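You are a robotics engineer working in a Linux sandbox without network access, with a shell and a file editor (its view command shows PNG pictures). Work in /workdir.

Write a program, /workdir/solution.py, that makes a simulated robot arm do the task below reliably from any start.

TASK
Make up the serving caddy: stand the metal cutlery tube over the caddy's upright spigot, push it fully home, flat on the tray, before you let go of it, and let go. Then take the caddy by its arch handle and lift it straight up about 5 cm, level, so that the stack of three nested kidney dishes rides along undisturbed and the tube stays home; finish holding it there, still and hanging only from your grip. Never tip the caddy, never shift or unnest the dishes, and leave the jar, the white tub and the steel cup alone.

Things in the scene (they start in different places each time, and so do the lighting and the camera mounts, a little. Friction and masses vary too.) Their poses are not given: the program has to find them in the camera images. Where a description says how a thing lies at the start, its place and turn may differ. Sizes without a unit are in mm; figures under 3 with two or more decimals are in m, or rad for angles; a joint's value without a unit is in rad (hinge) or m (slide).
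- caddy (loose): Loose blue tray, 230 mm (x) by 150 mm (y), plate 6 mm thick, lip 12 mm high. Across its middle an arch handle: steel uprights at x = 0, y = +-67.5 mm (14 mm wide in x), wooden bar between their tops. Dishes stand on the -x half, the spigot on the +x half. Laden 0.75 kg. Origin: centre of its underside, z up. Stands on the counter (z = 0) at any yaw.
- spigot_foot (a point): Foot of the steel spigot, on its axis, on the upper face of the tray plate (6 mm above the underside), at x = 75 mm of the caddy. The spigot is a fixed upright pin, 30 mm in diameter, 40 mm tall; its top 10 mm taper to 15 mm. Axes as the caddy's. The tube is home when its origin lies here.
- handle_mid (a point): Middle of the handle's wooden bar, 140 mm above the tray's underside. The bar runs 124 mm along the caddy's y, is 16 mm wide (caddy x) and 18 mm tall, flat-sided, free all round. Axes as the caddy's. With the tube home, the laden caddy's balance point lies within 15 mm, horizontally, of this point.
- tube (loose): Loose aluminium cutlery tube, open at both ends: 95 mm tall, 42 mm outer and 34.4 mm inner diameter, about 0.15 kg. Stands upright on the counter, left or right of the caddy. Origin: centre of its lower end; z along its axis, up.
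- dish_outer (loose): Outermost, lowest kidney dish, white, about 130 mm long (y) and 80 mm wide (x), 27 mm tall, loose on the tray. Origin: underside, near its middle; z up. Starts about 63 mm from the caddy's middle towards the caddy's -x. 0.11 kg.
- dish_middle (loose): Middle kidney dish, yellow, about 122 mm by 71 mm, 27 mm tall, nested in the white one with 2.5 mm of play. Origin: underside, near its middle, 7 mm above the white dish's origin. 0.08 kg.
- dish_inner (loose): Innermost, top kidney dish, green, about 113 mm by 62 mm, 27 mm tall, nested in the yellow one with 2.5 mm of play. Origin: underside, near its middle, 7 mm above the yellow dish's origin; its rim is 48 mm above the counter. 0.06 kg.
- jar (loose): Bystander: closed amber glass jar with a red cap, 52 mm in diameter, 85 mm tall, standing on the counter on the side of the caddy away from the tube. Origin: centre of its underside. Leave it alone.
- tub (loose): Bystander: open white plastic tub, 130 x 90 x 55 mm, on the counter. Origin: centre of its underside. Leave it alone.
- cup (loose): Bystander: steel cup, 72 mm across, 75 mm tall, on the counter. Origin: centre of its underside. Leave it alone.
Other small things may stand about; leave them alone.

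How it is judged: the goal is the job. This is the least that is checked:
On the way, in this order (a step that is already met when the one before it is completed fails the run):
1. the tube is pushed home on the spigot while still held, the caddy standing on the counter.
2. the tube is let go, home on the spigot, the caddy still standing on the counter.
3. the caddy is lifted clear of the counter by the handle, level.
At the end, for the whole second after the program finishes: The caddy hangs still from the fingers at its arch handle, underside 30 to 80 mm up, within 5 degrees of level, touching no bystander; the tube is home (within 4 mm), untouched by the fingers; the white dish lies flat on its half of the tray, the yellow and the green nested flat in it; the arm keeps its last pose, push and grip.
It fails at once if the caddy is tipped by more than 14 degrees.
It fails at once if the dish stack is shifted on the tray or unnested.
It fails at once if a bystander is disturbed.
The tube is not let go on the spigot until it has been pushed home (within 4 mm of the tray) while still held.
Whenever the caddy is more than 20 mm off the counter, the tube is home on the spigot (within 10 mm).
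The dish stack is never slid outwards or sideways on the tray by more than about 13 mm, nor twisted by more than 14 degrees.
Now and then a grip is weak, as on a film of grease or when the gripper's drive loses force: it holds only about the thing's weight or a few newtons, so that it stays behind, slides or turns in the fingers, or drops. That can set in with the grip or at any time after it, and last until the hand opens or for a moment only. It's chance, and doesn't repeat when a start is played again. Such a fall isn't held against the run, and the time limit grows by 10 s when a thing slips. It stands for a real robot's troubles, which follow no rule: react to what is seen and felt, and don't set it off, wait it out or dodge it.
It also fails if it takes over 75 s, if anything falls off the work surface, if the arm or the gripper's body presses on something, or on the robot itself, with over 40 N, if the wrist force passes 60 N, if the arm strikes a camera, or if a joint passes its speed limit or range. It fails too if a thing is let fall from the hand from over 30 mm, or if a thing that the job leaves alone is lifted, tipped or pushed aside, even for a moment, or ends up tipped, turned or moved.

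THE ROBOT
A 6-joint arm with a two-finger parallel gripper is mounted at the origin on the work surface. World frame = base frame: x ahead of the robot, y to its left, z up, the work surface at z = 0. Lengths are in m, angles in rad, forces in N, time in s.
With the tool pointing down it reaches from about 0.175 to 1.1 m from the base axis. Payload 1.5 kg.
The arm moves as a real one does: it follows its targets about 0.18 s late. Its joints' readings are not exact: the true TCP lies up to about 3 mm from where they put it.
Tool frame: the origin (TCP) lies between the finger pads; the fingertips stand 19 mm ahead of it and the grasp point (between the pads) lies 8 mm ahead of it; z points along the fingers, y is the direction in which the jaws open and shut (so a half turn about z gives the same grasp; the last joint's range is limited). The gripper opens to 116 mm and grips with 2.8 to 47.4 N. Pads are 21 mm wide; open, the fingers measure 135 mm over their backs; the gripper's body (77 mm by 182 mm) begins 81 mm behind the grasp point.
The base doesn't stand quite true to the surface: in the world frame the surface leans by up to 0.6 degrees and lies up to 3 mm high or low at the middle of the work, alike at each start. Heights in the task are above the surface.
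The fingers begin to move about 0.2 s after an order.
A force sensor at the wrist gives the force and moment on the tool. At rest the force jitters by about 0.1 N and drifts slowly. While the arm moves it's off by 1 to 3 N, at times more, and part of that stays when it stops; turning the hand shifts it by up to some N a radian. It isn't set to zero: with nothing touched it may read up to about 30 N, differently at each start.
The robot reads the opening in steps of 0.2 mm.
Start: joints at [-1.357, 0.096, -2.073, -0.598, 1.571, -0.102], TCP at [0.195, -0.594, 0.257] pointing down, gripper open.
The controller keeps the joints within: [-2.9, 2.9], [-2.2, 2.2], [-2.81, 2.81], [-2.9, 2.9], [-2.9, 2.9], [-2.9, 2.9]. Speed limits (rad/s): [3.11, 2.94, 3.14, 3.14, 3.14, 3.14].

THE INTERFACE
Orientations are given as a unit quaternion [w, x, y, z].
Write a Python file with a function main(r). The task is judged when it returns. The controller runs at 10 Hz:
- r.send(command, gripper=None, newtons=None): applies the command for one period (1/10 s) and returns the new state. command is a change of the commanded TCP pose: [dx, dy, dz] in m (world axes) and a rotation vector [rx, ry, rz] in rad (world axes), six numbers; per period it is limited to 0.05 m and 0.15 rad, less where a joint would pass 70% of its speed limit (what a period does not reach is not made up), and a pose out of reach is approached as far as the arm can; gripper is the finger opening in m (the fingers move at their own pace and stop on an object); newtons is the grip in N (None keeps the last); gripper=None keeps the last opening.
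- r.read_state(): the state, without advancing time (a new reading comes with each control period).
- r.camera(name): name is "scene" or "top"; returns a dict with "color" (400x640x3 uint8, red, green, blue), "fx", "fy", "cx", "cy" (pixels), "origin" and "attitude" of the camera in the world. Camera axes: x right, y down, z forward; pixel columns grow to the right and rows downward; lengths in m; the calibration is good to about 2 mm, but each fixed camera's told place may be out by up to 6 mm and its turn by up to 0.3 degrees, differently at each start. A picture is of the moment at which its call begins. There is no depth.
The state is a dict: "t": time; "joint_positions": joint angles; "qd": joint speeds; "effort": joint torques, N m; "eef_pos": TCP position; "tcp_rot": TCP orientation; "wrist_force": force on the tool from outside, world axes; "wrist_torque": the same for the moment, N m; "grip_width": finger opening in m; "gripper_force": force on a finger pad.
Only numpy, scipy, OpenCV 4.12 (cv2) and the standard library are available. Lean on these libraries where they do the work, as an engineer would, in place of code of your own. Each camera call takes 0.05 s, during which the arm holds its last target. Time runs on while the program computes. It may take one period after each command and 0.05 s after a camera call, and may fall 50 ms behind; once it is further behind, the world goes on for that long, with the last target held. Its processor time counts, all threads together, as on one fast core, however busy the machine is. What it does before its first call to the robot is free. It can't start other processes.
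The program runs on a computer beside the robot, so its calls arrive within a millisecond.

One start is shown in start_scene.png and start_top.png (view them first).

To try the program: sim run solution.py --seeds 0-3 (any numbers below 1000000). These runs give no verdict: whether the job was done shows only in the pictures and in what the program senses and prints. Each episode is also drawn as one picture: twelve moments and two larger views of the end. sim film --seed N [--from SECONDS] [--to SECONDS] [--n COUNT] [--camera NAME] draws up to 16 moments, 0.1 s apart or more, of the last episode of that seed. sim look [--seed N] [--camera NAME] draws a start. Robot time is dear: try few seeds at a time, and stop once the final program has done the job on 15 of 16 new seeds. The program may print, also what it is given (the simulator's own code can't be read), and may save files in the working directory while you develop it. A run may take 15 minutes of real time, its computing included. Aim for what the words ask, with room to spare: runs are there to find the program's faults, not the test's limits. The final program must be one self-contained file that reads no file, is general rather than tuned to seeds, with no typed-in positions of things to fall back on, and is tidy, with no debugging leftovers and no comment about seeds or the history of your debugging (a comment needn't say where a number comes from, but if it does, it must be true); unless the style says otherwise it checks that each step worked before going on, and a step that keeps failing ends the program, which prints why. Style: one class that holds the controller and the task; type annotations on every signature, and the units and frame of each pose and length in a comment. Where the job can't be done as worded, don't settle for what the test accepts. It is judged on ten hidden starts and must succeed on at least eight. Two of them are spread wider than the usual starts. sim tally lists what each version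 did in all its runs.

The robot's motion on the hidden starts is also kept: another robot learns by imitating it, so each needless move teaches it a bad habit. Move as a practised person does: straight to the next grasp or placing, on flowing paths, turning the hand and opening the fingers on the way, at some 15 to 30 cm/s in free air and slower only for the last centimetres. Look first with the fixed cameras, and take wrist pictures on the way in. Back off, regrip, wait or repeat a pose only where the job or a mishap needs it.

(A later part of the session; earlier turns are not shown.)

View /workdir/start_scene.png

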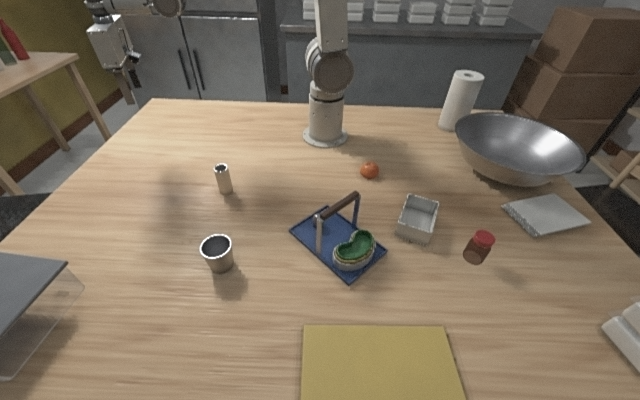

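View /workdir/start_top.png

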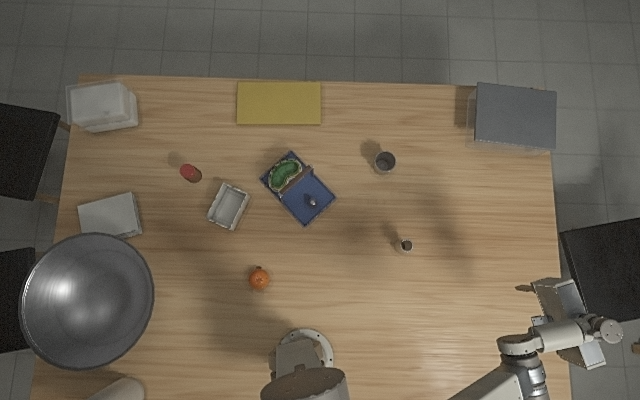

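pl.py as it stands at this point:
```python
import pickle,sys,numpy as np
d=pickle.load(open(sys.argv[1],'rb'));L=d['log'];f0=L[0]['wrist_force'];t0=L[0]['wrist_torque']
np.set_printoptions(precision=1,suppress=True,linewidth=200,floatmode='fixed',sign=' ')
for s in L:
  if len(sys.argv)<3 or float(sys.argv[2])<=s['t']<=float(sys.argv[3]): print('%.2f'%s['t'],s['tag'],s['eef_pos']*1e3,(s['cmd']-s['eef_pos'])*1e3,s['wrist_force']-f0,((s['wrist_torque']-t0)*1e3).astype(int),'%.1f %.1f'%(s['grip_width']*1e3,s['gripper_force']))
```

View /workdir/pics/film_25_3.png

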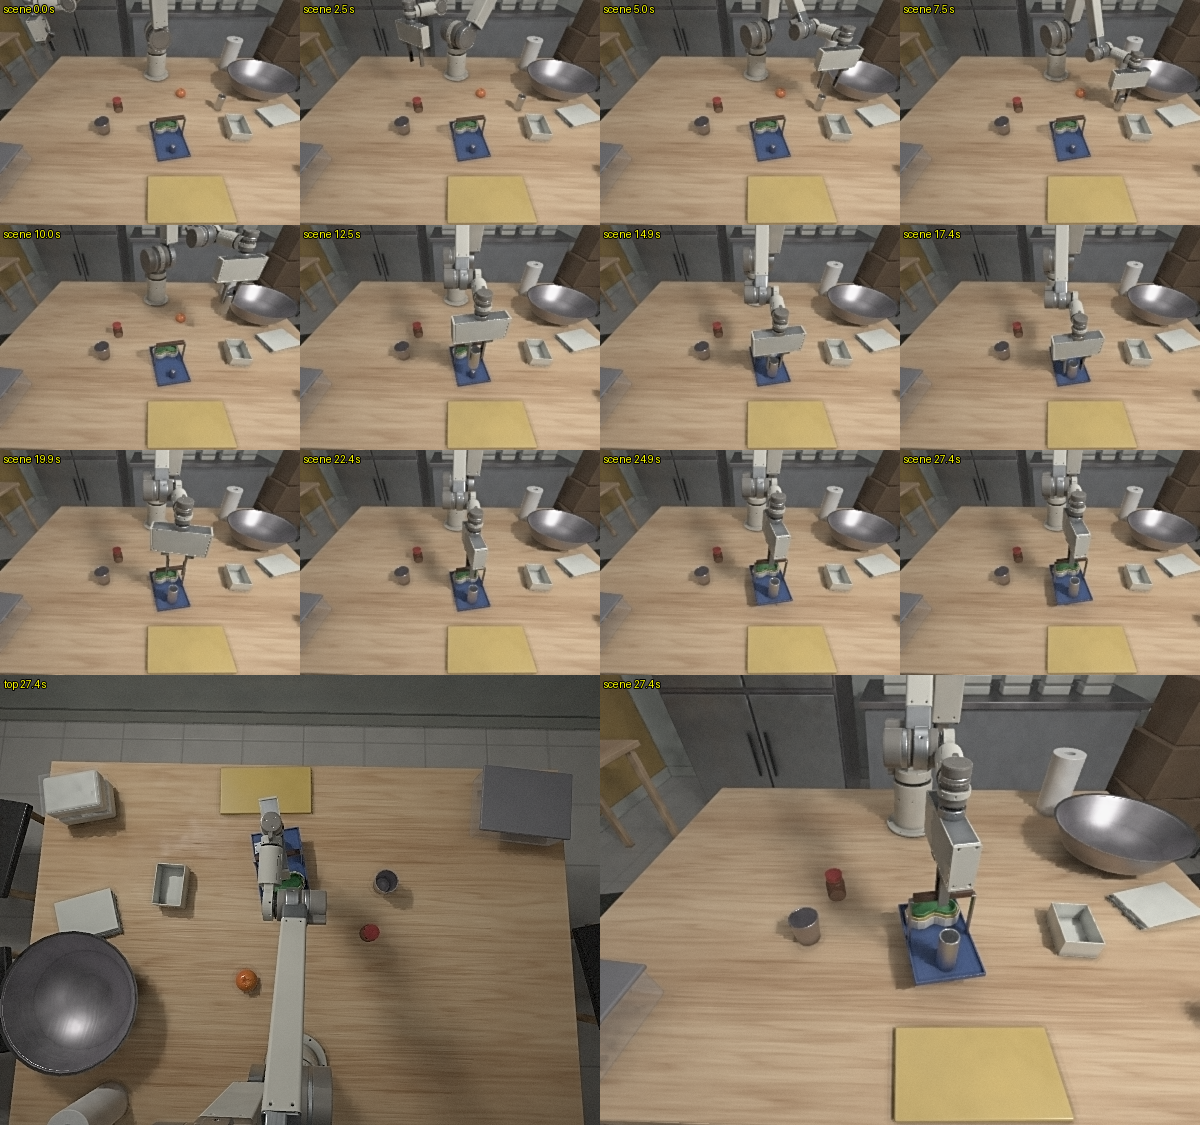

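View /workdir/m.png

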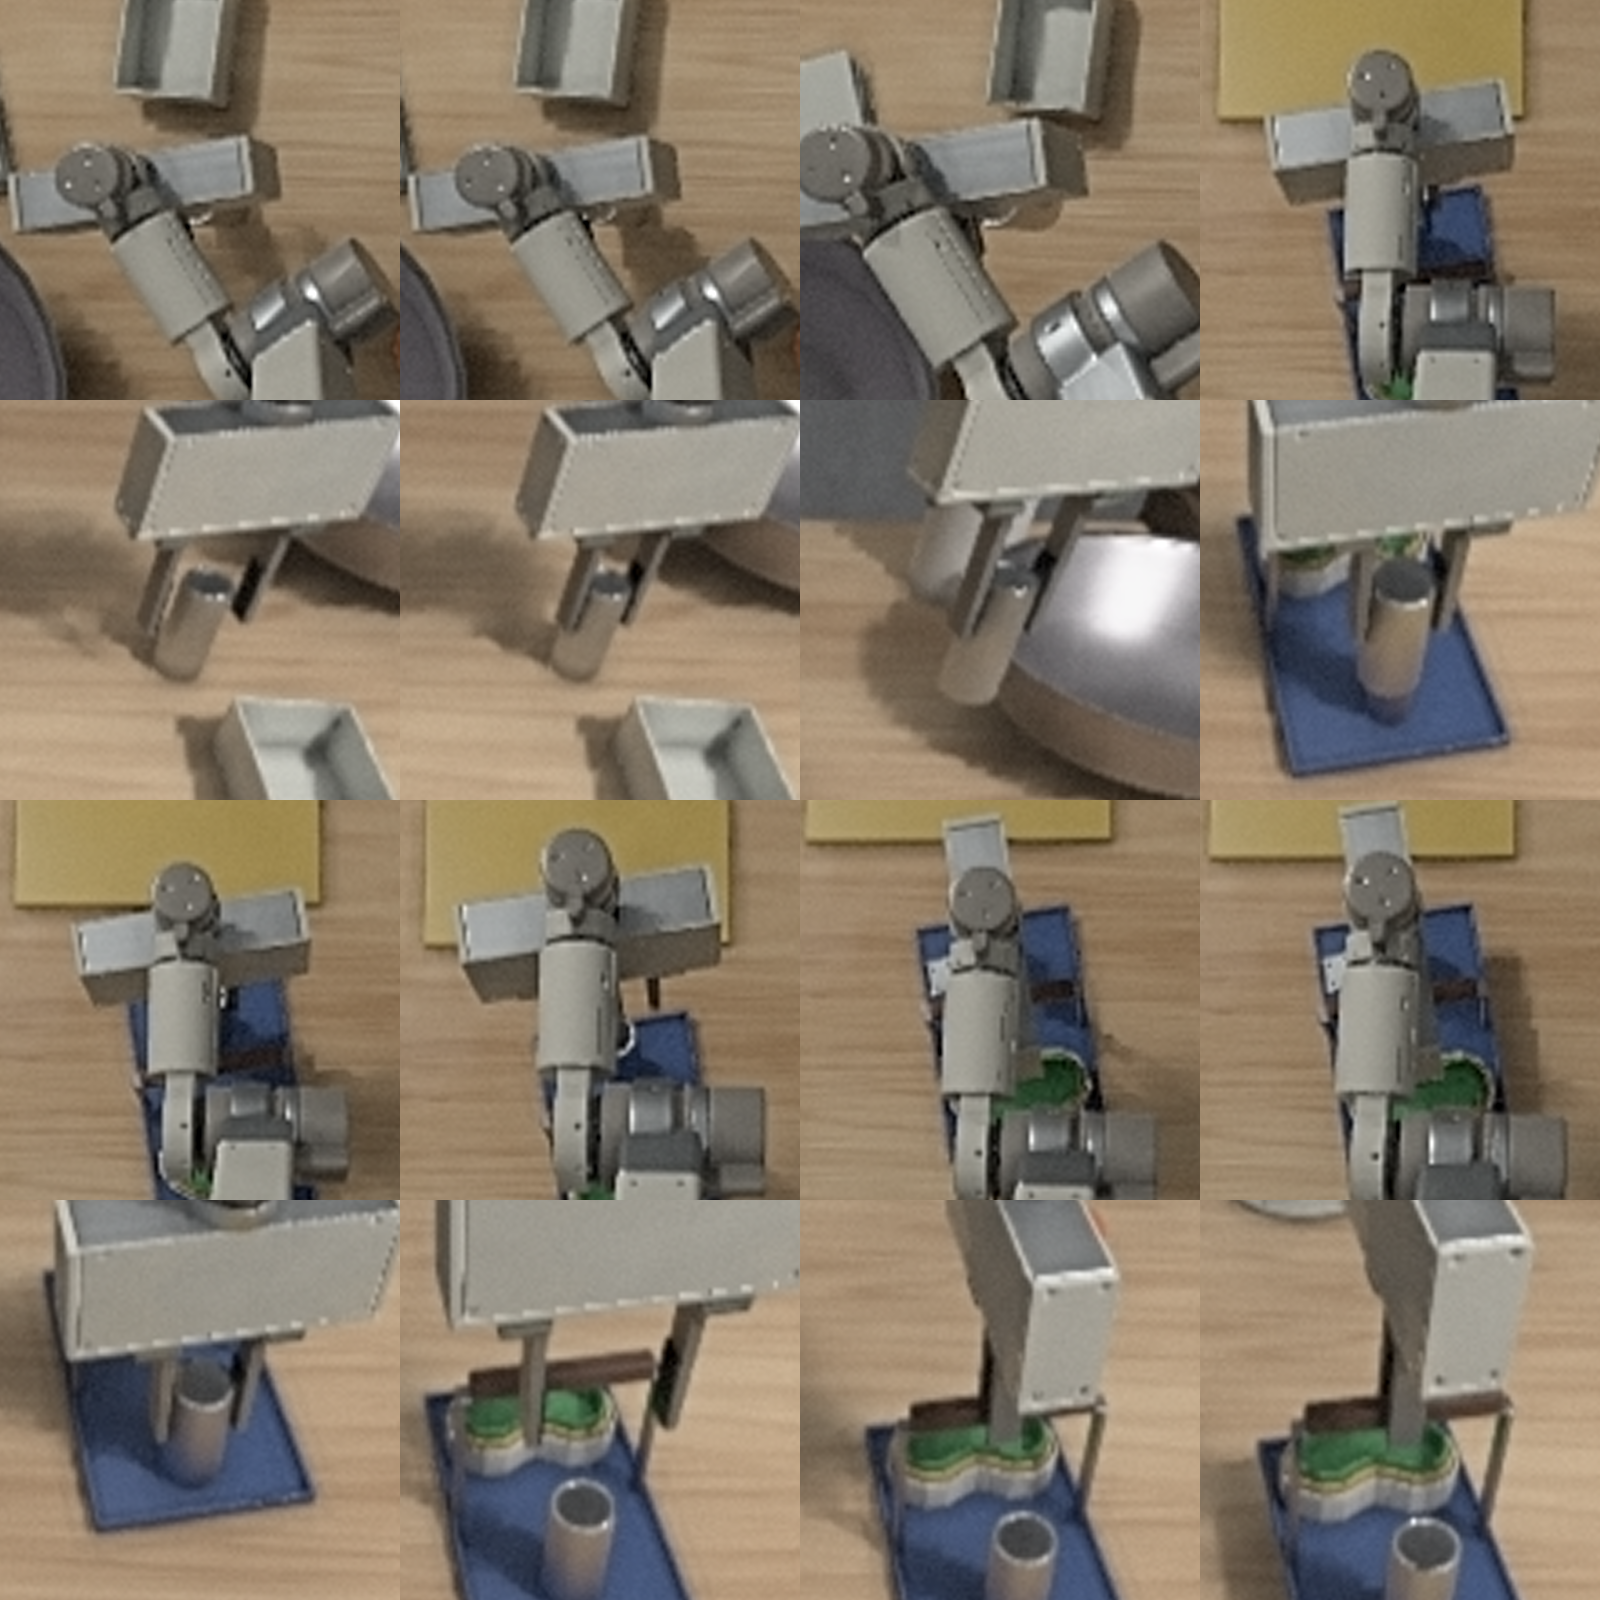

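```bash
cd /workdir; cat > part_plan.py <<'E'
def clutter_distance(top: View, tube: Array) -> Callable[[Array], Array]:
    """A function giving the horizontal distance (m) of world points from anything but the tube."""
    step = 0.004
    grid = plane_grid(0.068, step)
    unlike_wood = np.zeros(grid.shape[:2], bool)
    for channel, limit in (("warm", 0.11), ("green", 0.09)):
        values = cv2.blur(sample(top, channel, grid), (2, 2))
        unlike_wood |= np.abs(values - np.median(values)) > limit
    unlike_wood &= np.linalg.norm(grid[..., :2] - tube[:2], axis=-1) > 0.036
    distance = ndimage.distance_transform_edt(~ndimage.binary_opening(unlike_wood), sampling=step)

    def lookup(points: Array) -> Array:
        cells = (points[:, :2] - grid[0, 0, :2]) / step
        return ndimage.map_coordinates(distance, cells.T, order=1, mode="nearest")

    return lookup


def handle_distance(caddy: Array, points: Array) -> Array:
    """Horizontal distance (m) of world points from the arch handle's middle line."""
    local = to_caddy(caddy, points)
    return np.hypot(local[:, 0], np.clip(np.abs(local[:, 1]) - TRAY_HALF[1], 0, None))


def pointing_down(yaw: float) -> Rotation:
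    """Tool orientation (world frame) with the fingers down and tool x at yaw (rad)."""
    return Rotation.from_euler("xz", [np.pi, yaw])


def at_z(point: Array, z: float) -> Array:
    """The world point moved vertically to z (m)."""
    return np.array([point[0], point[1], z])


def rounded_path(points: Sequence[Array], radius: float) -> Array:
    """World points 1 mm apart along a polyline whose corners are rounded over radius (m)."""
    points = [p for i, p in enumerate(points) if i == 0 or np.linalg.norm(p - points[i - 1]) > 1e-5]
    dense = [points[0]]
    t = np.linspace(0, 1, 60)[:, None]
    for i in range(1, len(points) - 1):
        ends = []
        for j in (i - 1, i + 1):
            leg = points[j] - points[i]
            share = 0.95 if j in (0, len(points) - 1) else 0.49
            ends.append(points[i] + leg * min(share, radius / np.linalg.norm(leg)))
        dense.extend((1 - t) ** 2 * ends[0] + 2 * t * (1 - t) * points[i] + t ** 2 * ends[1])
    dense = np.array([*dense, points[-1]])
    along = np.r_[0, np.cumsum(np.linalg.norm(np.diff(dense, axis=0), axis=1))]
    even = np.linspace(0, along[-1], max(int(along[-1] / 0.001), 8))
    return np.column_stack([np.interp(even, along, axis) for axis in dense.T])


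def time_path(path: Array, turn: Array, speed: float, end_speed: float) -> Array:
    """Fractional indices into path, one per period, within the speed (m/s) and acceleration limits.

    turn is the angle (rad) that the hand has turned by at each point of the path.
    """
    step = max(np.linalg.norm(path[1] - path[0]), 1e-6)
    bend = np.linalg.norm(np.gradient(np.gradient(path, axis=0), axis=0), axis=1) / step ** 2
    limit = np.minimum(speed, np.sqrt(ACCELERATION / (bend + 1e-6)))
    limit = np.minimum(limit, TURN_RATE * step / (np.gradient(turn) + 1e-9))
    limit[0], limit[-1] = 0.0, end_speed
    gain = 2 * ACCELERATION * step * np.arange(len(path))
    squared = np.minimum.accumulate(limit ** 2 - gain) + gain
    squared = np.minimum.accumulate((squared + gain)[::-1])[::-1] - gain
    speeds = np.sqrt(np.clip(squared, 0, None))
    times = np.r_[0, np.cumsum(2 * step / (speeds[1:] + speeds[:-1]))]
    ticks = np.linspace(0, times[-1], int(np.ceil(times[-1] / PERIOD)) + 1)[1:]
    return np.interp(ticks, times, np.arange(len(path)))


E
cat > part_task.py <<'E'
ACCELERATION=0.6; TURN_RATE=1.35; FREE_SPEED=.29; CARRY_SPEED=.24
TUBE_GRIP=25.; HANDLE_GRIP=47.; TUBE_OPENING=.072; RELEASE_OPENING=.062
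TUBE_GRASP_HEIGHT=.073; TRAVEL_Z=.195; LIFT=.054; SENSOR_TO_TUBE_END=.26
class CaddyTask:
    def __init__(self, robot):
        self.robot=robot; self.state=robot.read_state()
        self.position=self.state['eef_pos'].copy()
        self.rotation=Rotation.from_quat(self.state['tcp_rot'],scalar_first=True)
        self.opening=None; self.grip=None; self.wrenches=[]; self.tag=''
    def step(self, position=None, rotation=None):
        position=self.position if position is None else position
        rotation=self.rotation if rotation is None else rotation
        command=np.r_[position-self.position,(rotation*self.rotation.inv()).as_rotvec()]
        self.state=self.robot.send(command,gripper=self.opening,newtons=self.grip)
        self.position,self.rotation=position,rotation
        self.wrenches.append(np.r_[self.state['wrist_force'],self.state['wrist_torque']])
    def wrench(self,n=3): return np.mean(self.wrenches[-n:],axis=0)
    def glide(self, points, rotation=None, speed=FREE_SPEED, radius=.05, turn_margins=(0,0), end_speed=0., stop=None):
        path=rounded_path([self.position,*points],radius)
        first=self.rotation
        turn=((first if rotation is None else rotation)*first.inv()).as_rotvec()
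        along=np.r_[0,np.cumsum(np.linalg.norm(np.diff(path,axis=0),axis=1))]
        share=np.clip((along-turn_margins[0])/max(along[-1]-sum(turn_margins),1e-6),0,1)
        share=share*share*(3-2*share)
        index=np.arange(len(path))
        for i in time_path(path,share*np.linalg.norm(turn),speed,end_speed):
            self.step(np.array([np.interp(i,index,a) for a in path.T]),Rotation.from_rotvec(turn*np.interp(i,index,share))*first)
            if stop is not None and stop(): return False
        return True
    def yaw(self):
        x=self.rotation.as_matrix()[:,0]; return np.arctan2(x[1],x[0])
    def nearest_yaw(self,yaws,*places,start=None):
        start=self.yaw() if start is None else start
        ok=[y for y in yaws if all(abs(np.arctan2(p[1],p[0])-.12-y)<2.5 for p in places)]
        return min(ok,key=lambda y:abs(y-start))
    def close(self,grip):
        self.opening,self.grip=0.,grip
        for _ in range(15):
            w=self.state['grip_width']; self.step()
            if self.state['gripper_force']>.5 and abs(w-self.state['grip_width'])<.0015: break
    def open(self,opening):
        self.opening=opening; w=self.state['grip_width']
        for _ in range(10):
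            self.step()
            if self.state['grip_width']>min(w+.006,opening-.003): break
    def survey(self):
        views=[make_view(self.robot.camera(n)) for n in ('top','scene')]
        rough=find_caddy(views[0]); C=[fit_caddy(v,rough)[0] for v in views]
        M=find_standing_tube(*views,C[0])
        self.caddy,tube,self.errors=calibrate(views,C,M)
        self.tube=np.r_[tube,counter_z(tube)]
        self.clutter=clutter_distance(corrected(views[0],self.errors[0]),self.tube)
    def spigot(self):
        p=from_caddy(self.caddy,SPIGOT_FOOT); return p+counter_z(p)*UP
    def grasp_yaw(self):
        place=self.nearest_yaw(self.caddy[2]+np.pi*np.arange(-3,3),self.tube,self.spigot())
        fingers=np.array([[x,s*y,0] for x in (-.011,.011) for y in (.036,.046) for s in (-1,1)])
        body=np.array([[x,y,0] for x in (-.039,0,.039) for y in np.linspace(-.091,.091,9)])
        def cost(y):
            R=pointing_down(y)
            gap=min(self.clutter(self.tube+R.apply(fingers)).min(),handle_distance(self.caddy,self.tube+R.apply(body)).min()-.008)
            return abs(y-place)+300*max(.02-gap,0)
        b=np.arctan2(self.tube[1],self.tube[0])-.12
        return min([y for y in place+np.radians(np.arange(-170,171,10)) if abs(y-b)<2.5],key=cost)
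    def lost(self): return self.state['grip_width']<.034
    def run(self):
        self.survey()
        self.tag='reach'; self.opening=TUBE_OPENING
        g=self.tube+TUBE_GRASP_HEIGHT*UP
        self.glide([at_z(g,TRAVEL_Z),g],pointing_down(self.grasp_yaw()),radius=.07,turn_margins=(0,.08))
        self.tag='close'; self.close(TUBE_GRIP)
        held=self.state['eef_pos'][2]-self.tube[2]
        foot=self.spigot(); side=np.sign(to_caddy(self.caddy,self.tube)[1]) or 1
        vias=from_caddy(self.caddy,np.array([[-.06,side*.14,0],[.06,side*.14,0]]))
        for route in ([],[vias[1]],list(vias)):
            track=rounded_path([at_z(p,0) for p in (self.tube,*route,foot)],.05)
            if handle_distance(self.caddy,track).min()>.055: break
        off=np.any(np.abs(to_caddy(self.caddy,track)[:,:2])>TRAY_HALF+.05,axis=1)
        z=foot[2]+held+SPIGOT_HEIGHT+(.075 if np.any(self.clutter(track[off])<.035) else .04)
        yaw=self.nearest_yaw(self.caddy[2]+np.pi*np.arange(-3,3),foot)
        self.tag='carry'
        if not self.glide([*(at_z(p,z) for p in (self.tube,*route,foot)),foot+(held+SPIGOT_HEIGHT+.004)*UP],pointing_down(yaw),CARRY_SPEED,turn_margins=(.05,.04),end_speed=.03,stop=self.lost):
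            raise RuntimeError('lost')
        self.tag='ins'; free=None
        for i in range(60):
            h=self.state['eef_pos'][2]-held-foot[2]
            if free is None or h>SPIGOT_HEIGHT+.002: free=self.wrench(2)
            w=self.wrench(1)-free
            side=np.array([-w[4],w[3],0])/SENSOR_TO_TUBE_END; n=np.linalg.norm(side)
            if self.lost(): raise RuntimeError('lost2')
            if w[2]>(5 if h<.026 else 10) or h<-.007: break
            give=side/max(n,1e-6)*np.clip((n-.4)*.0005,0,.0007)*(h>.004)
            down=.0008 if w[2]>2 or self.position[2]-held-foot[2]<.003 else .0028
            self.step(self.position+give-down*UP)
        print('home at',round(h*1e3,1),'shift',((self.position-foot)[:2]*1e3).round(1),'tube',self.tube.round(3),'foot',foot.round(3),'F',w[:3].round(1))
        self.tag='open'; self.open(RELEASE_OPENING)
        bar=from_caddy(self.caddy,HANDLE_MID); bar=bar+(counter_z(bar)+.002)*UP
        yaw=self.nearest_yaw(self.caddy[2]+np.pi*(np.arange(-3,3)+.5),bar)
        self.tag='tohandle'
        self.glide([at_z(self.position,TRAVEL_Z),at_z(bar,TRAVEL_Z),bar],pointing_down(yaw),radius=.03,turn_margins=(.02,.03))
        self.tag='hclose'; self.close(HANDLE_GRIP); self.robot.camera('scene')
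        self.tag='lift'; self.glide([bar+LIFT*UP],speed=.07)
        self.tag='hold'
        for i in range(6): self.step()
        self.robot.camera('scene')
def main(r):
    CaddyTask(r).run()
E
cat > harness.py <<'E'

import pickle, traceback
class Tap:
    def __init__(s,r): s.r=r; s.log=[]; s.pics=[]; s.task=None; s.cmd=None
    def read_state(s): return s.r.read_state()
    def camera(s,n):
        c=s.r.camera(n); s.pics.append((len(s.log),n,c)); return c
    def send(s,c,gripper=None,newtons=None):
        import sys
        if s.cmd is None: s.cmd=s.r.read_state()['eef_pos'].copy()
        f=sys._getframe(1); names=[]
        while f and f.f_code.co_name not in('run','main'):
            names.append(f.f_code.co_name); f=f.f_back
        tag=getattr(s.task,'tag',None) or '/'.join([n for n in names[::-1] if n!='step'][-2:])
        gripper,newtons=fault(s,tag,gripper,newtons)
        st=s.r.send(c,gripper=gripper,newtons=newtons); s.cmd=s.cmd+c[:3]
        s.log.append(dict(st,cmd=s.cmd,tag=tag,n=newtons)); return st
def fault(s,tag,g,n): return g,n
def main(r):
    t=Tap(r); t.task=CaddyTask(t)
    try: t.task.run()
    except Exception as e:
        print('FAILED',repr(e))
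        if not isinstance(e,RuntimeError): print(traceback.format_exc())
        for i in range(10): t.send(np.zeros(6))
        t.camera('top');t.camera('scene')
    k='%08d'%int([p for p in t.pics if p[1]=='top'][0][2]['origin'][0]*1e7)
    print('key',k)
    pickle.dump(dict(log=t.log,pics=t.pics,vars={a:b for a,b in vars(t.task).items() if isinstance(b,np.ndarray)}),open('data/k%s.pkl'%k,'wb'))
E
cat > go.sh <<'E'
sim run $1 --seeds $2 > last.log; grep -v 'picture\|printed:\|  key' last.log | sed 's/(forces smoothed.*limit)//'
python3 - <<'P'
import re,os
for blk in re.split(r'(?=seed \d+: )',open('last.log').read()):
    m=re.match(r'seed (\d+): .*?key (\d+)',blk,re.S)
    if m: os.rename('data/k%s.pkl'%m[2],'data/r%03d.pkl'%int(m[1]))
P
E
cat part_vision.py part_plan.py part_task.py harness.py > run2.py; bash go.sh run2.py 0-7
```

```text
seed 0: ran (15.2 s, 0.9 s of it while the program computed)
  peaks : {'wrist_N': 12.81, 'joint_speed': 0.48}
    home at -0.3 shift [-0.6  0.1] tube [0.578 0.238 0.   ] foot [0.558 0.13  0.006] F [-0.8 -0.   5.4]
seed 1: ran (13.85 s, 0.75 s of it while the program computed)
  peaks : {'wrist_N': 10.66, 'joint_speed': 0.41}
    home at 0.8 shift [-1.2  0.7] tube [ 0.457 -0.384 -0.   ] foot [ 0.629 -0.131  0.007] F [-0.8 -0.   5.1]
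seed 2: ran (14.91 s, 1.01 s of it while the program computed)
  peaks : {'wrist_N': 18.9, 'joint_speed': 0.41}
    home at -0.5 shift [-0.4  0.3] tube [ 0.53  -0.283  0.   ] foot [0.53  0.016 0.006] F [-5.   0.1 12.9]
seed 3: ran (16.39 s, 0.89 s of it while the program computed)
  peaks : {'wrist_N': 8.37, 'joint_speed': 0.41}
    home at 2.0 shift [-0.5  2.3] tube [ 0.37   0.356 -0.001] foot [0.663 0.074 0.007] F [-2.7  1.   5.3]
seed 4: ran (13.82 s, 0.62 s of it while the program computed)
  peaks : {'wrist_N': 25.71, 'joint_speed': 0.44}
    home at 3.1 shift [-1.4  0.5] tube [ 0.397 -0.198 -0.   ] foot [0.491 0.09  0.006] F [-4.   0.6 19. ]
seed 5: ran (8.63 s, 0.73 s of it while the program computed)
  peaks : {'wrist_N': 8.29, 'joint_speed': 0.31}
    FAILED RuntimeError('lost')
seed 6: ran (15.64 s, 1.14 s of it while the program computed)
  peaks : {'wrist_N': 15.45, 'joint_speed': 0.49}
    home at 0.9 shift [-0.5 -0. ] tube [ 0.389  0.209 -0.001] foot [0.514 0.004 0.006] F [-1.7  0.3  8.4]
seed 7: ran (15.73 s, 0.83 s of it while the program computed)
  peaks : {'wrist_N': 11.1, 'joint_speed': 0.41}
    home at 1.7 shift [-0.6  0.4] tube [ 0.396  0.231 -0.   ] foot [ 0.609 -0.05   0.007] F [-1.4  0.3  6.4]
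8 run
```

```bash
cd /workdir; cat last.log | sed -n '/seed 5/,/seed 6/p'; python3 pl.py data/r005.pkl 4.5 9; python3 pl.py data/r004.pkl 5.5 14; for s in 0 1 2 3 4 6 7; do python3 pl.py data/r00$s.pkl | tail -1; done; sim film --seed 5 --from 5.8 --to 8.5 --n 12
```

```text
seed 5: ran (8.63 s, 0.73 s of it while the program computed)
  peaks (forces smoothed over 0.04 s; joint_speed as a share of its limit): {'wrist_N': 8.29, 'joint_speed': 0.31}
  printed:
    FAILED RuntimeError('lost')
    key 02952442
seed 6: ran (15.64 s, 1.14 s of it while the program computed)
seed 5 drawn, picture: /workdir/pics/film_33_5.png
seed 6 drawn, picture: /workdir/pics/film_33_6.png
4.53 reach [ 354.3  295.4  174.2] [  6.6  18.9 -30.2] [-0.8 -0.5  0.6] [   8 -125  716] 72.0 0.0
4.63 reach [ 356.3  305.0  158.2] [  4.9  10.8 -38.9] [ 0.7 -0.1  0.1] [  11 -133  709] 72.0 0.0
4.73 reach [ 358.9  311.2  139.1] [  2.3   4.6 -40.4] [-0.2  0.7  0.4] [  27 -132  702] 72.0 0.0
4.83 reach [ 361.7  314.8  119.7] [ -0.5   0.9 -35.6] [-0.1 -0.2 -0.4] [  11 -151  702] 72.0 0.0
4.93 reach [ 361.8  315.4  101.4] [ -0.6   0.3 -26.1] [-0.5 -0.2 -0.5] [   0 -124  716] 72.0 0.0
5.03 reach [ 361.0  315.1   87.7] [  0.1   0.7 -15.4] [-0.0 -0.1 -0.5] [  -5 -124  696] 72.0 0.0
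5.13 close [ 360.9  315.0   80.0] [ 0.3  0.8 -7.6] [-0.0 -0.8 -0.2] [-15 -98 713] 72.0 0.0
5.23 close [ 361.1  315.2   76.5] [ 0.1  0.6 -4.2] [ 0.1 -0.8 -0.1] [ -10 -121  705] 72.0 0.0
5.33 close [ 361.1  315.3   75.2] [ 0.0  0.5 -2.8] [ 0.0 -0.8 -0.3] [ -24 -142  694] 64.0 0.0
5.43 close [ 361.1  315.2   74.4] [ 0.1  0.5 -2.1] [ 0.2 -0.7  0.1] [ -15 -143  694] 51.5 0.0
5.53 close [ 361.1  315.3   74.0] [ 0.1  0.5 -1.7] [-0.1 -1.1  3.0] [-108  -35  712] 40.8 25.0
5.63 close [ 361.3  315.4   74.0] [-0.1  0.4 -1.6] [-1.7 -2.2  8.1] [-363  243  714] 40.8 25.0
5.73 carry [ 361.2  315.4   73.9] [-0.0  0.4  1.4] [ 0.1 -0.8 -0.1] [ -31 -144  711] 41.0 12.1
5.83 carry [ 361.0  315.2   73.9] [  0.2   0.6  10.0] [ 0.4 -0.7 -0.3] [  20 -208  714] 41.0 7.9
5.93 carry [ 359.3  314.1   76.6] [  1.9   1.7  21.7] [-0.3 -0.6 -1.3] [  40 -148  699] 41.0 7.9
6.03 carry [ 358.5  313.5   86.7] [  2.7   2.3  31.8] [ 0.3 -0.7 -1.6] [  48 -160  699] 41.0 7.9
6.13 carry [ 357.2  312.7  101.5] [  4.0   3.1  40.5] [-0.1 -0.6 -1.4] [  26 -128  722] 41.0 7.9
6.23 carry [ 357.5  312.8  121.4] [  4.9   2.0  41.1] [-0.6 -0.8 -0.5] [ -25 -177  719] 30.5 0.0
6.33 carry [ 359.1  313.9  142.8] [  3.3   1.0  19.7] [-0.3 -0.7  0.4] [ -11 -141  709] 6.4 0.0
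6.43 carry [ 360.5  314.8  156.4] [ 1.9  0.0  6.1] [ 0.1 -0.4  0.6] [   8 -145  701] 0.8 0.0
6.53 carry [ 360.2  314.6  159.8] [ 2.2  0.2  2.7] [ 0.1 -0.6 -0.1] [ -16 -137  703] 0.4 0.0
6.63 carry [ 360.0  314.5  160.1] [ 2.4  0.3  2.4] [-0.0 -0.7 -0.2] [ -20 -147  719] 0.4 0.0
6.73 carry [ 360.3  314.7  160.6] [ 2.1  0.1  1.9] [-0.1 -1.0 -0.1] [ -20 -139  715] 0.4 0.0
6.83 carry [ 360.8  315.0  161.6] [ 1.6 -0.2  0.9] [ 0.1 -0.9 -0.3] [ -16 -134  721] 0.4 0.0
6.93 carry [ 361.3  315.1  162.3] [ 1.1 -0.2  0.2] [-0.0 -0.7 -0.4] [ -20 -129  708] 0.4 0.0
7.03 carry [ 361.8  314.8  162.8] [ 0.6  0.1 -0.3] [-0.2 -0.7 -0.4] [ -14 -137  724] 0.4 0.0
7.13 carry [ 362.2  314.5  163.0] [ 0.2  0.3 -0.5] [-0.3 -0.8 -0.2] [ -24 -134  713] 0.4 0.0
7.23 carry [ 362.4  314.4  163.2] [ 0.0  0.4 -0.6] [-0.3 -0.9 -0.5] [ -25 -130  704] 0.4 0.0
5.52 carry [453.1 -17.2 160.0] [ 16.4  41.0   0.5] [ 1.2 -0.1 -2.4] [  71  -35 -207] 40.8 25.0
5.62 carry [ 460.2    5.2  159.8] [ 16.8  41.2   0.7] [ 1.1 -0.2 -1.5] [  70  -26 -211] 40.8 25.0
5.72 carry [ 467.2   27.5  159.4] [16.2 38.6 -1.7] [ 1.0 -0.8 -0.7] [  92  -15 -197] 40.8 25.0
5.82 carry [ 474.4   48.4  158.4] [13.4 31.2 -7.2] [ 0.7 -0.8 -0.8] [ 109  -42 -217] 40.8 25.0
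5.92 carry [ 480.3   65.5  154.7] [ 10.0  21.8 -13.2] [ 0.9 -0.4 -1.6] [ 128  -57 -202] 40.8 25.0
6.02 carry [ 484.9   77.6  147.9] [  6.4  12.5 -17.5] [ 1.4  0.2 -0.8] [ 139  -63 -203] 40.8 25.0
6.12 carry [ 487.2   84.7  138.4] [  4.1   5.7 -13.9] [ 0.8 -0.0 -2.0] [ 117  -41 -208] 40.8 25.0
6.22 ins [ 488.3   87.7  129.8] [ 3.0  2.7 -8.1] [ 1.3  0.0 -1.7] [ 100  -43 -195] 40.8 25.0
6.32 ins [ 489.4   88.8  124.5] [ 2.0  1.6 -5.6] [ 0.6 -0.7 -1.6] [  59  -15 -208] 40.8 25.0
6.42 ins [ 490.4   89.2  121.7] [ 0.9  1.2 -5.6] [ 1.1 -0.7 -1.5] [  57  -32 -210] 40.8 25.0
6.52 ins [ 491.3   89.4  119.4] [ 0.0  0.9 -6.1] [ 0.9 -0.3 -1.4] [  68  -28 -200] 40.8 25.0
6.62 ins [ 492.0   89.7  116.9] [-0.6  0.7 -6.4] [ 0.8 -0.3 -1.4] [  69  -40 -220] 40.8 25.0
6.72 ins [ 492.5   89.9  114.3] [-1.1  0.4 -6.6] [-0.4  0.3 -0.2] [ 304  327 -195] 40.8 25.0
6.82 ins [ 492.9   90.1  111.7] [-2.1  0.6 -6.8] [-0.1  0.3 -1.8] [ 212  280 -198] 40.8 25.0
6.92 ins [ 493.4   90.2  109.2] [-3.0  0.7 -7.1] [-0.6 -0.5 -1.1] [  62  411 -207] 40.8 25.0
7.02 ins [ 494.0   90.4  107.0] [-4.2  0.5 -7.7] [-0.1 -0.3 -0.9] [  71  319 -198] 40.8 25.0
7.12 ins [ 493.2   90.5  104.0] [-3.9  0.4 -7.5] [ 1.1 -0.5 -1.7] [  84  -48 -214] 40.8 25.0
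7.22 ins [ 491.5   90.4  100.4] [-2.1  0.4 -6.7] [ 0.9 -0.6 -1.6] [  76  -27 -227] 40.8 25.0
7.32 ins [ 490.3   90.4   97.0] [-1.0  0.4 -6.1] [ 1.0 -0.5 -1.1] [  78  -34 -213] 40.8 25.0
7.42 ins [ 489.9   90.4   94.0] [-0.6  0.5 -5.9] [ 1.1 -0.3 -1.7] [  84  -79 -205] 40.8 25.0
7.52 ins [ 489.9   90.4   91.2] [-0.6  0.5 -5.9] [ 0.8 -0.6 -1.5] [  85 -140 -210] 40.8 25.0
7.62 ins [ 489.9   90.4   88.5] [-0.6  0.5 -6.0] [ 1.7 -0.5 -1.2] [  81 -241 -204] 40.8 25.0
7.72 ins [ 489.9   90.4   85.7] [-0.4  0.5 -4.0] [ 2.2 -0.4 -1.1] [  74 -380 -216] 40.8 25.0
7.82 ins [ 490.0   90.4   83.8] [ 0.0  0.4 -2.9] [ 2.5 -0.3  2.2] [ 124 -428 -193] 40.8 25.0
7.92 ins [ 491.0   90.4   83.6] [-1.0  0.4 -3.5] [-3.1  0.3 17.3] [ -85 1106 -249] 40.8 25.0
8.02 open [ 491.7   90.5   83.6] [-1.7  0.4 -3.5] [-3.8  0.0 22.0] [-108 1255 -222] 40.8 25.0
8.12 open [ 492.1   90.5   83.6] [-2.1  0.3 -3.5] [-5.0 -0.2 25.2] [ -72 1502 -222] 40.8 25.0
8.22 open [ 491.3   90.5   82.3] [-1.3  0.4 -2.2] [ 1.4  0.1  0.4] [  99  -63 -212] 49.0 0.0
8.32 tohandle [ 490.9   90.4   81.7] [-0.9  0.4  1.3] [ 1.3  0.2  0.1] [  83  -42 -208] 59.4 0.0
8.42 tohandle [ 489.2   90.3   80.6] [  0.9   0.5  11.0] [ 0.6 -0.3 -0.6] [  88  -25 -205] 61.7 0.0
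8.52 tohandle [ 487.5   90.3   83.8] [  2.5   0.6  22.2] [ 0.3 -0.4 -1.0] [  69  -41 -202] 61.9 0.0
8.62 tohandle [ 486.4   90.2   94.0] [  3.6   0.6  31.0] [ 1.1 -0.7 -0.5] [  66  -39 -206] 61.9 0.0
8.72 tohandle [ 484.7   90.1  108.0] [  5.3   0.7  32.5] [ 0.3  0.2 -0.6] [  67  -37 -187] 61.9 0.0
8.82 tohandle [ 484.9   90.1  124.1] [  5.1   0.7  28.5] [ 0.8 -0.2 -0.2] [  66  -30 -177] 61.9 0.0
8.92 tohandle [ 485.8   90.2  139.0] [  4.3   0.7  24.4] [ 0.8  0.2 -0.4] [  61  -32 -179] 61.9 0.0
9.02 tohandle [ 485.9   90.2  151.1] [  4.8   0.9  22.2] [ 1.1 -0.7 -0.2] [  51  -42 -156] 61.9 0.0
9.12 tohandle [ 486.2   90.2  161.7] [  7.5   1.7  20.8] [ 0.7 -1.4  0.7] [  52  -30 -144] 61.9 0.0
9.22 tohandle [ 487.8   90.8  171.3] [ 11.9   2.9  18.4] [ 0.6 -0.7  0.4] [  35  -17 -127] 61.9 0.0
9.32 tohandle [ 491.8   92.0  179.7] [ 16.3   4.2  14.0] [ 0.4 -0.2  0.0] [  22  -16 -117] 61.9 0.0
9.42 tohandle [ 498.5   94.0  186.8] [ 19.4   5.2   8.2] [ 0.1 -0.0 -0.3] [ 20  -5 -82] 61.9 0.0
9.52 tohandle [ 507.6   96.5  192.8] [ 21.1   5.9   2.2] [ 0.8 -0.9  0.4] [  9  -3 -72] 61.9 0.0
9.62 tohandle [ 517.4   99.4  194.8] [23.9  6.7 -0.3] [ 0.1 -0.8  0.3] [ -3  -2 -52] 61.9 0.0
9.72 tohandle [ 528.5  102.7  194.7] [24.3  6.9 -4.6] [ 0.0 -0.1  0.9] [  4   0 -45] 61.9 0.0
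9.82 tohandle [ 539.2  106.0  192.0] [ 20.6   5.6 -10.4] [ 0.5 -0.7  0.4] [  0 -41 -12] 61.9 0.0
9.92 tohandle [ 548.1  108.8  186.0] [ 14.8   3.8 -17.9] [ 0.1 -0.7  0.6] [  6 -13 -20] 61.9 0.0
10.02 tohandle [ 554.5  110.6  176.6] [  8.6   2.0 -22.8] [ 0.1 -0.6  0.3] [  1 -38   5] 61.9 0.0
10.12 tohandle [ 557.7  111.4  164.5] [  5.3   1.1 -19.3] [-0.2 -0.2 -0.5] [ 3  8 -6] 61.9 0.0
10.22 tohandle [ 560.8  111.9  154.6] [  2.2   0.7 -12.3] [ 0.3  0.2  0.0] [ -1 -22 -10] 61.9 0.0
10.32 hclose [ 562.5  112.0  148.0] [ 0.5  0.6 -5.7] [ 0.1 -0.2 -0.8] [-3 -7  7] 61.9 0.0
10.42 hclose [ 563.5  112.1  145.5] [-0.5  0.5 -3.2] [-0.3 -0.0 -0.3] [-12   1  -9] 61.9 0.0
10.52 hclose [ 564.1  112.2  145.1] [-1.1  0.4 -2.8] [-0.3 -0.2  0.0] [ 14  12  11] 53.9 0.0
10.62 hclose [ 564.3  112.2  145.0] [-1.3  0.3 -2.7] [-0.2 -0.1  0.1] [11 22 -7] 41.4 0.0
10.72 hclose [ 564.4  112.2  144.8] [-1.4  0.3 -2.5] [-0.2 -0.4  0.0] [ 3 18 -5] 28.3 0.0
10.82 hclose [ 564.1  112.1  144.3] [-1.0  0.4 -2.0] [ 0.3 -0.5  4.3] [  20 -204  494] 15.8 46.5
10.92 hclose [ 564.1  112.1  144.3] [-1.1  0.4 -2.0] [-2.5  0.3  6.1] [  42  571   40] 15.8 46.8
11.07 lift [ 564.1  112.1  144.3] [-1.1  0.4  0.9] [-2.3  0.1  6.2] [  41  540   36] 15.8 46.8
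11.17 lift [ 564.1  112.1  144.3] [-1.1  0.4  7.7] [-1.1  0.0  4.0] [  86  232   34] 15.8 46.8
11.27 lift [ 561.8  111.9  144.6] [  1.2   0.6  14.3] [ 0.8  0.1 -7.2] [  44 -348    1] 15.8 46.9
11.37 lift [ 559.3  111.7  148.9] [  3.7   0.8  16.9] [-0.7  0.3 -7.9] [37 17 -6] 15.8 46.8
11.47 lift [ 558.2  111.6  156.1] [  4.8   1.0  16.7] [-0.0 -0.4 -7.6] [-33 -10  13] 15.8 46.8
11.57 lift [ 558.8  111.7  164.3] [  4.2   0.9  15.3] [-0.4 -0.4 -7.9] [-38  35  -4] 15.8 46.8
11.67 lift [ 561.2  111.9  173.6] [  1.8   0.7  13.0] [ 0.7  0.1 -7.4] [-14 -86  12] 15.8 46.8
11.77 lift [ 562.5  112.0  181.8] [  0.5   0.6  11.6] [ 0.3 -0.3 -7.4] [-24 -64   6] 15.8 46.8
11.87 lift [ 562.8  112.0  188.7] [ 0.2  0.6  7.6] [-0.0 -0.4 -7.0] [-18  -2 -24] 15.8 46.8
11.97 hold [ 563.2  112.0  194.0] [-0.2  0.5  2.3] [-0.0 -0.3 -6.6] [-19  -1   7] 15.8 46.8
12.07 hold [ 563.3  112.1  196.4] [-0.3  0.5 -0.1] [ 0.3  0.0 -7.0] [-19 -46  -2] 15.8 46.8
12.17 hold [ 563.0  112.0  196.5] [ 0.0  0.5 -0.2] [ 0.3 -0.2 -7.1] [-25  -9  -2] 15.8 46.8
12.27 hold [ 562.8  112.0  196.4] [ 0.2  0.6 -0.1] [ 0.2 -0.1 -7.6] [-20 -21  10] 15.8 46.8
12.37 hold [ 562.7  112.0  196.3] [ 0.3  0.6 -0.0] [ 0.4 -0.2 -7.2] [-10  -9  -2] 15.8 46.8
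12.47 hold [ 562.7  112.0  196.3] [ 0.3  0.6 -0.0] [ 0.1 -0.1 -7.3] [-15 -32   9] 15.8 46.8
13.85 hold [ 568.8   55.6  196.3] [ 0.3  0.4 -0.0] [-1.4 -0.7 -7.6] [-169 -169 -119] 15.6 47.0
12.50 hold [633.2 -55.9 196.6] [ 0.3  0.3  0.0] [ 0.4  1.3 -7.5] [ -66   20 -163] 15.6 46.8
13.56 hold [ 585.4   66.0  196.4] [ 0.3  0.4  0.0] [ 0.2 -0.1 -7.6] [62 -2  0] 15.8 46.8
15.04 hold [ 589.4   59.0  196.5] [ 0.3  0.5 -0.0] [-0.3 -0.2 -7.7] [-18 -43  -4] 15.6 47.0
12.47 hold [ 562.7  112.0  196.3] [ 0.3  0.6 -0.0] [ 0.1 -0.1 -7.3] [-15 -32   9] 15.8 46.8
14.29 hold [489.0 -67.3 196.0] [ 0.3  0.5 -0.1] [-0.8 -0.1 -0.3] [ -51    8 -141] 0.4 0.0
14.38 hold [534.6 -60.6 196.2] [ 0.3  0.4 -0.0] [ 0.1 -0.1 -7.6] [-48 -74  25] 15.6 47.0
picture: /workdir/pics/part_0_5.png
```

```bash
cd /workdir; python3 pl.py data/r006.pkl 12.3 15; python3 pl.py data/r003.pkl 8.5 11;  python3 pl.py data/r007.pkl 8.5 10.5
```

View /workdir/pics/part_0_5.png

```text
12.34 hclose [489.5 -67.2 144.2] [-0.2  0.4 -2.2] [-0.6 -0.4  0.2] [ -64   20 -128] 53.9 0.0
12.44 hclose [489.7 -67.2 143.9] [-0.4  0.4 -2.0] [-0.8 -0.4  0.4] [ -57   30 -156] 41.4 0.0
12.54 hclose [489.7 -67.2 143.6] [-0.4  0.4 -1.6] [-0.8 -0.6  0.4] [ -55   15 -127] 28.3 0.0
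12.64 hclose [489.6 -67.2 143.3] [-0.3  0.4 -1.3] [ 0.1  0.7  1.3] [  93  -49 -435] 15.8 44.6
12.74 hclose [489.7 -67.1 143.3] [-0.4  0.3 -1.3] [-3.6  0.9  5.1] [ 161  609 -160] 15.8 47.0
12.89 lift [489.7 -67.1 143.2] [-0.4  0.3  1.6] [-0.4  0.2  0.1] [  49  -60 -266] 16.0 15.3
12.99 lift [489.6 -67.1 143.3] [-0.4  0.3  8.4] [ 0.0 -0.0 -1.4] [   6 -145 -259] 16.0 13.7
13.09 lift [487.4 -66.5 144.6] [ 1.9 -0.3 14.0] [ 0.1  0.7 -1.7] [ 161 -132 -218] 16.0 13.7
13.19 lift [485.4 -65.9 149.7] [ 3.9 -0.9 15.8] [-0.6  1.3 -2.1] [ 213  -84 -209] 16.0 13.7
13.29 lift [485.6 -66.0 157.4] [ 3.7 -0.8 15.0] [-0.9 -0.3 -1.9] [   2   -1 -184] 16.0 13.7
13.39 lift [487.5 -66.6 166.4] [ 1.8 -0.2 12.9] [-1.4 -1.8 -1.7] [-401  134 -149] 15.6 13.7
13.49 lift [489.1 -67.2 174.9] [  0.2   0.4  11.3] [-0.6  0.2 -0.4] [ -40  -14 -145] 3.1 0.0
13.59 lift [489.4 -67.4 182.1] [-0.2  0.6 10.9] [-0.8  0.4 -0.2] [ -35   24 -147] 0.4 0.0
13.69 lift [489.5 -67.4 188.7] [-0.2  0.6  7.2] [-0.9 -0.3 -0.5] [ -42    8 -153] 0.4 0.0
13.79 hold [489.7 -67.4 193.9] [-0.5  0.7  2.0] [-0.8 -0.5  0.2] [ -49   18 -154] 0.4 0.0
13.89 hold [489.8 -67.5 196.2] [-0.5  0.7 -0.2] [-0.5 -0.3 -0.0] [ -43   -2 -149] 0.4 0.0
13.99 hold [489.4 -67.3 196.3] [-0.1  0.6 -0.3] [-0.7 -0.1 -0.3] [ -47   12 -150] 0.4 0.0
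14.09 hold [489.1 -67.3 196.1] [ 0.1  0.5 -0.2] [-0.7 -0.1 -0.5] [ -50    7 -159] 0.4 0.0
14.19 hold [489.1 -67.3 196.0] [ 0.2  0.5 -0.1] [-0.8 -0.1 -0.4] [ -47    2 -133] 0.4 0.0
14.29 hold [489.0 -67.3 196.0] [ 0.3  0.5 -0.1] [-0.8 -0.1 -0.3] [ -51    8 -141] 0.4 0.0
8.59 carry [ 659.8   83.8  148.7] [  3.5  -9.7 -17.5] [-0.2 -0.5 -1.5] [-38 -35 -40] 41.0 25.0
8.69 carry [ 662.1   77.5  139.3] [  1.3  -3.6 -13.8] [-0.5 -0.2 -2.0] [-35 -31 -39] 41.0 25.0
8.79 ins [ 663.6   75.0  131.6] [-0.3 -1.1 -8.9] [-0.5 -0.1 -2.3] [  6 -31 -45] 41.0 25.0
8.89 ins [ 664.7   74.4  127.3] [-1.4 -0.5 -7.4] [-0.4  0.0 -2.4] [ 32 -19 -63] 41.0 25.0
8.99 ins [ 665.6   74.2  124.9] [-2.3 -0.4 -7.8] [-0.3  0.0 -2.0] [ 19 -10 -45] 41.0 25.0
9.09 ins [ 666.3   74.1  122.7] [-3.0 -0.2 -8.4] [-0.4  0.0 -1.7] [ 11 -30 -33] 41.0 25.0
9.19 ins [ 665.6   73.9  119.3] [-2.2 -0.0 -7.8] [-0.5 -0.2 -1.8] [ 15 -13 -48] 41.0 25.0
9.29 ins [ 664.4   73.7  115.3] [-1.1  0.2 -6.6] [-0.8 -0.1 -1.9] [ 19  -4 -42] 41.0 25.0
9.39 ins [ 663.9   73.8  112.1] [-0.6  0.0 -6.2] [-0.9  0.2 -2.2] [176  16 -46] 41.0 25.0
9.49 ins [ 663.6   73.9  109.0] [-0.3  0.1 -5.9] [-0.8  0.8 -1.7] [281  38 -55] 41.0 25.0
9.59 ins [ 663.5   73.9  106.1] [-0.3  0.4 -5.8] [-1.1  0.7 -1.5] [276  42 -43] 41.0 25.0
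9.69 ins [ 663.5   73.9  103.2] [-0.3  0.7 -5.7] [-0.8  0.8 -1.6] [267  42 -47] 41.0 25.0
9.79 ins [ 663.4   73.9  100.4] [-0.3  0.9 -5.7] [-0.9  1.1 -1.7] [253  46 -54] 41.0 25.0
9.89 ins [ 663.3   73.9   97.6] [-0.3  1.2 -5.7] [-0.7  0.6 -1.6] [249  39 -55] 41.0 25.0
9.99 ins [ 663.3   73.8   94.7] [-0.3  1.5 -5.6] [-0.8  0.8 -2.2] [246  34 -55] 41.0 25.0
10.09 ins [ 663.3   73.7   91.9] [-0.3  1.8 -5.6] [-0.7  1.0 -1.8] [256  37 -38] 41.0 25.0
10.19 ins [ 663.2   73.7   89.1] [-0.3  2.1 -5.6] [-0.7  0.9 -1.8] [240  37 -48] 41.0 25.0
10.29 ins [ 663.2   73.7   86.4] [-0.3  2.3 -3.7] [-0.6  0.4 -1.7] [235  24 -49] 41.0 25.0
10.39 ins [ 663.1   73.6   84.4] [-0.3  2.5 -2.5] [-0.7  1.1 -2.0] [256 -16 -42] 41.0 25.0
10.49 ins [ 663.2   73.7   83.5] [-0.4  2.5 -2.4] [-3.0  1.0  3.2] [282 389 -65] 41.0 25.0
10.59 open [ 663.7   73.9   83.5] [-1.0  2.3 -2.4] [-2.8  0.3  5.7] [ 54 439 -51] 41.0 25.0
10.69 open [ 664.0   74.1   83.5] [-1.2  2.1 -2.4] [-2.0 -1.2  6.6] [-212  329  -42] 41.0 25.0
10.79 open [ 663.7   74.4   82.8] [-0.9  1.8 -1.7] [-1.0  0.2 -0.8] [ 22  20 -40] 49.2 0.0
10.89 tohandle [ 663.6   74.7   82.5] [-0.8  1.4  1.5] [-0.5 -0.1 -0.3] [ 16 -13 -45] 59.7 0.0
10.99 tohandle [ 663.5   75.1   82.5] [-0.7  1.1 10.1] [-0.2 -0.0 -0.2] [ 24 -53 -58] 61.7 0.0
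8.53 ins [612.0 -51.2 116.3] [-2.7  0.7 -7.8] [-0.6  0.2 -1.0] [ 14 -14 -19] 41.6 25.0
8.63 ins [611.7 -51.1 113.2] [-2.4  0.6 -7.5] [-1.5  1.0  0.6] [253 386 -16] 41.6 25.0
8.73 ins [610.6 -51.0 109.5] [-1.8  0.9 -4.7] [-0.6  0.0 -1.4] [ 28 -17  -2] 41.6 25.0
8.83 ins [609.6 -50.8 106.9] [-0.9  0.7 -4.8] [-0.6  0.7 -1.5] [ 36  -1 -28] 41.6 25.0
8.93 ins [609.3 -50.8 104.9] [-0.6  0.6 -5.6] [-0.4  0.3 -1.1] [ 48   6 -17] 41.6 25.0
9.03 ins [609.2 -50.7 102.3] [-0.5  0.6 -5.9] [-0.6  0.6 -1.0] [ 35  -1 -12] 41.6 25.0
9.13 ins [609.0 -50.7  99.4] [-0.3  0.6 -5.8] [-0.4  0.2 -1.4] [ 21 -12  -8] 41.6 25.0
9.23 ins [608.9 -50.7  96.5] [-0.2  0.6 -5.6] [-0.6  0.5 -1.6] [ 23   2 -29] 41.6 25.0
9.33 ins [608.8 -50.7  93.6] [-0.1  0.5 -5.6] [-0.4  0.1 -1.6] [ 22   0 -22] 41.6 25.0
9.43 ins [608.8 -50.7  90.8] [-0.1  0.5 -5.6] [-1.0  0.3 -1.5] [ 38   0 -13] 41.6 25.0
9.53 ins [608.8 -50.7  88.1] [-0.1  0.5 -5.6] [-0.5  0.8 -1.4] [24 -1 -6] 41.6 25.0
9.63 ins [608.8 -50.7  85.3] [-0.1  0.5 -3.7] [-0.5  0.5 -1.1] [ 30 -10 -27] 41.6 25.0
9.73 ins [608.7 -50.6  83.3] [ 0.1  0.5 -2.5] [-0.7  0.2 -1.6] [ 27  -8 -12] 41.6 25.0
9.83 ins [609.3 -50.8  82.9] [-0.6  0.6 -2.9] [-1.9  0.5  5.0] [ 88 254  -7] 41.6 25.0
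9.93 open [609.9 -50.9  82.9] [-1.1  0.7 -2.8] [-2.5  0.3  9.6] [166 460 -14] 41.6 25.0
10.03 open [610.2 -50.9  82.9] [-1.4  0.8 -2.8] [-2.9  0.6 11.3] [214 548 -23] 41.6 25.0
10.13 open [609.7 -50.8  82.0] [-1.0  0.7 -1.9] [-0.8  0.6 -0.8] [ 33  31 -20] 49.8 0.0
10.23 tohandle [609.6 -50.8  81.6] [-0.9  0.7  1.4] [-0.7  0.4 -0.4] [ 30  18 -28] 59.9 0.0
10.33 tohandle [609.1 -50.7  81.3] [-0.4  0.6 10.2] [-0.6  0.3 -0.7] [  9 -11 -16] 61.7 0.0
10.43 tohandle [607.2 -50.4  83.5] [  1.5   0.2  22.3] [-0.3  0.3 -0.8] [ 37   8 -12] 61.9 0.0
```

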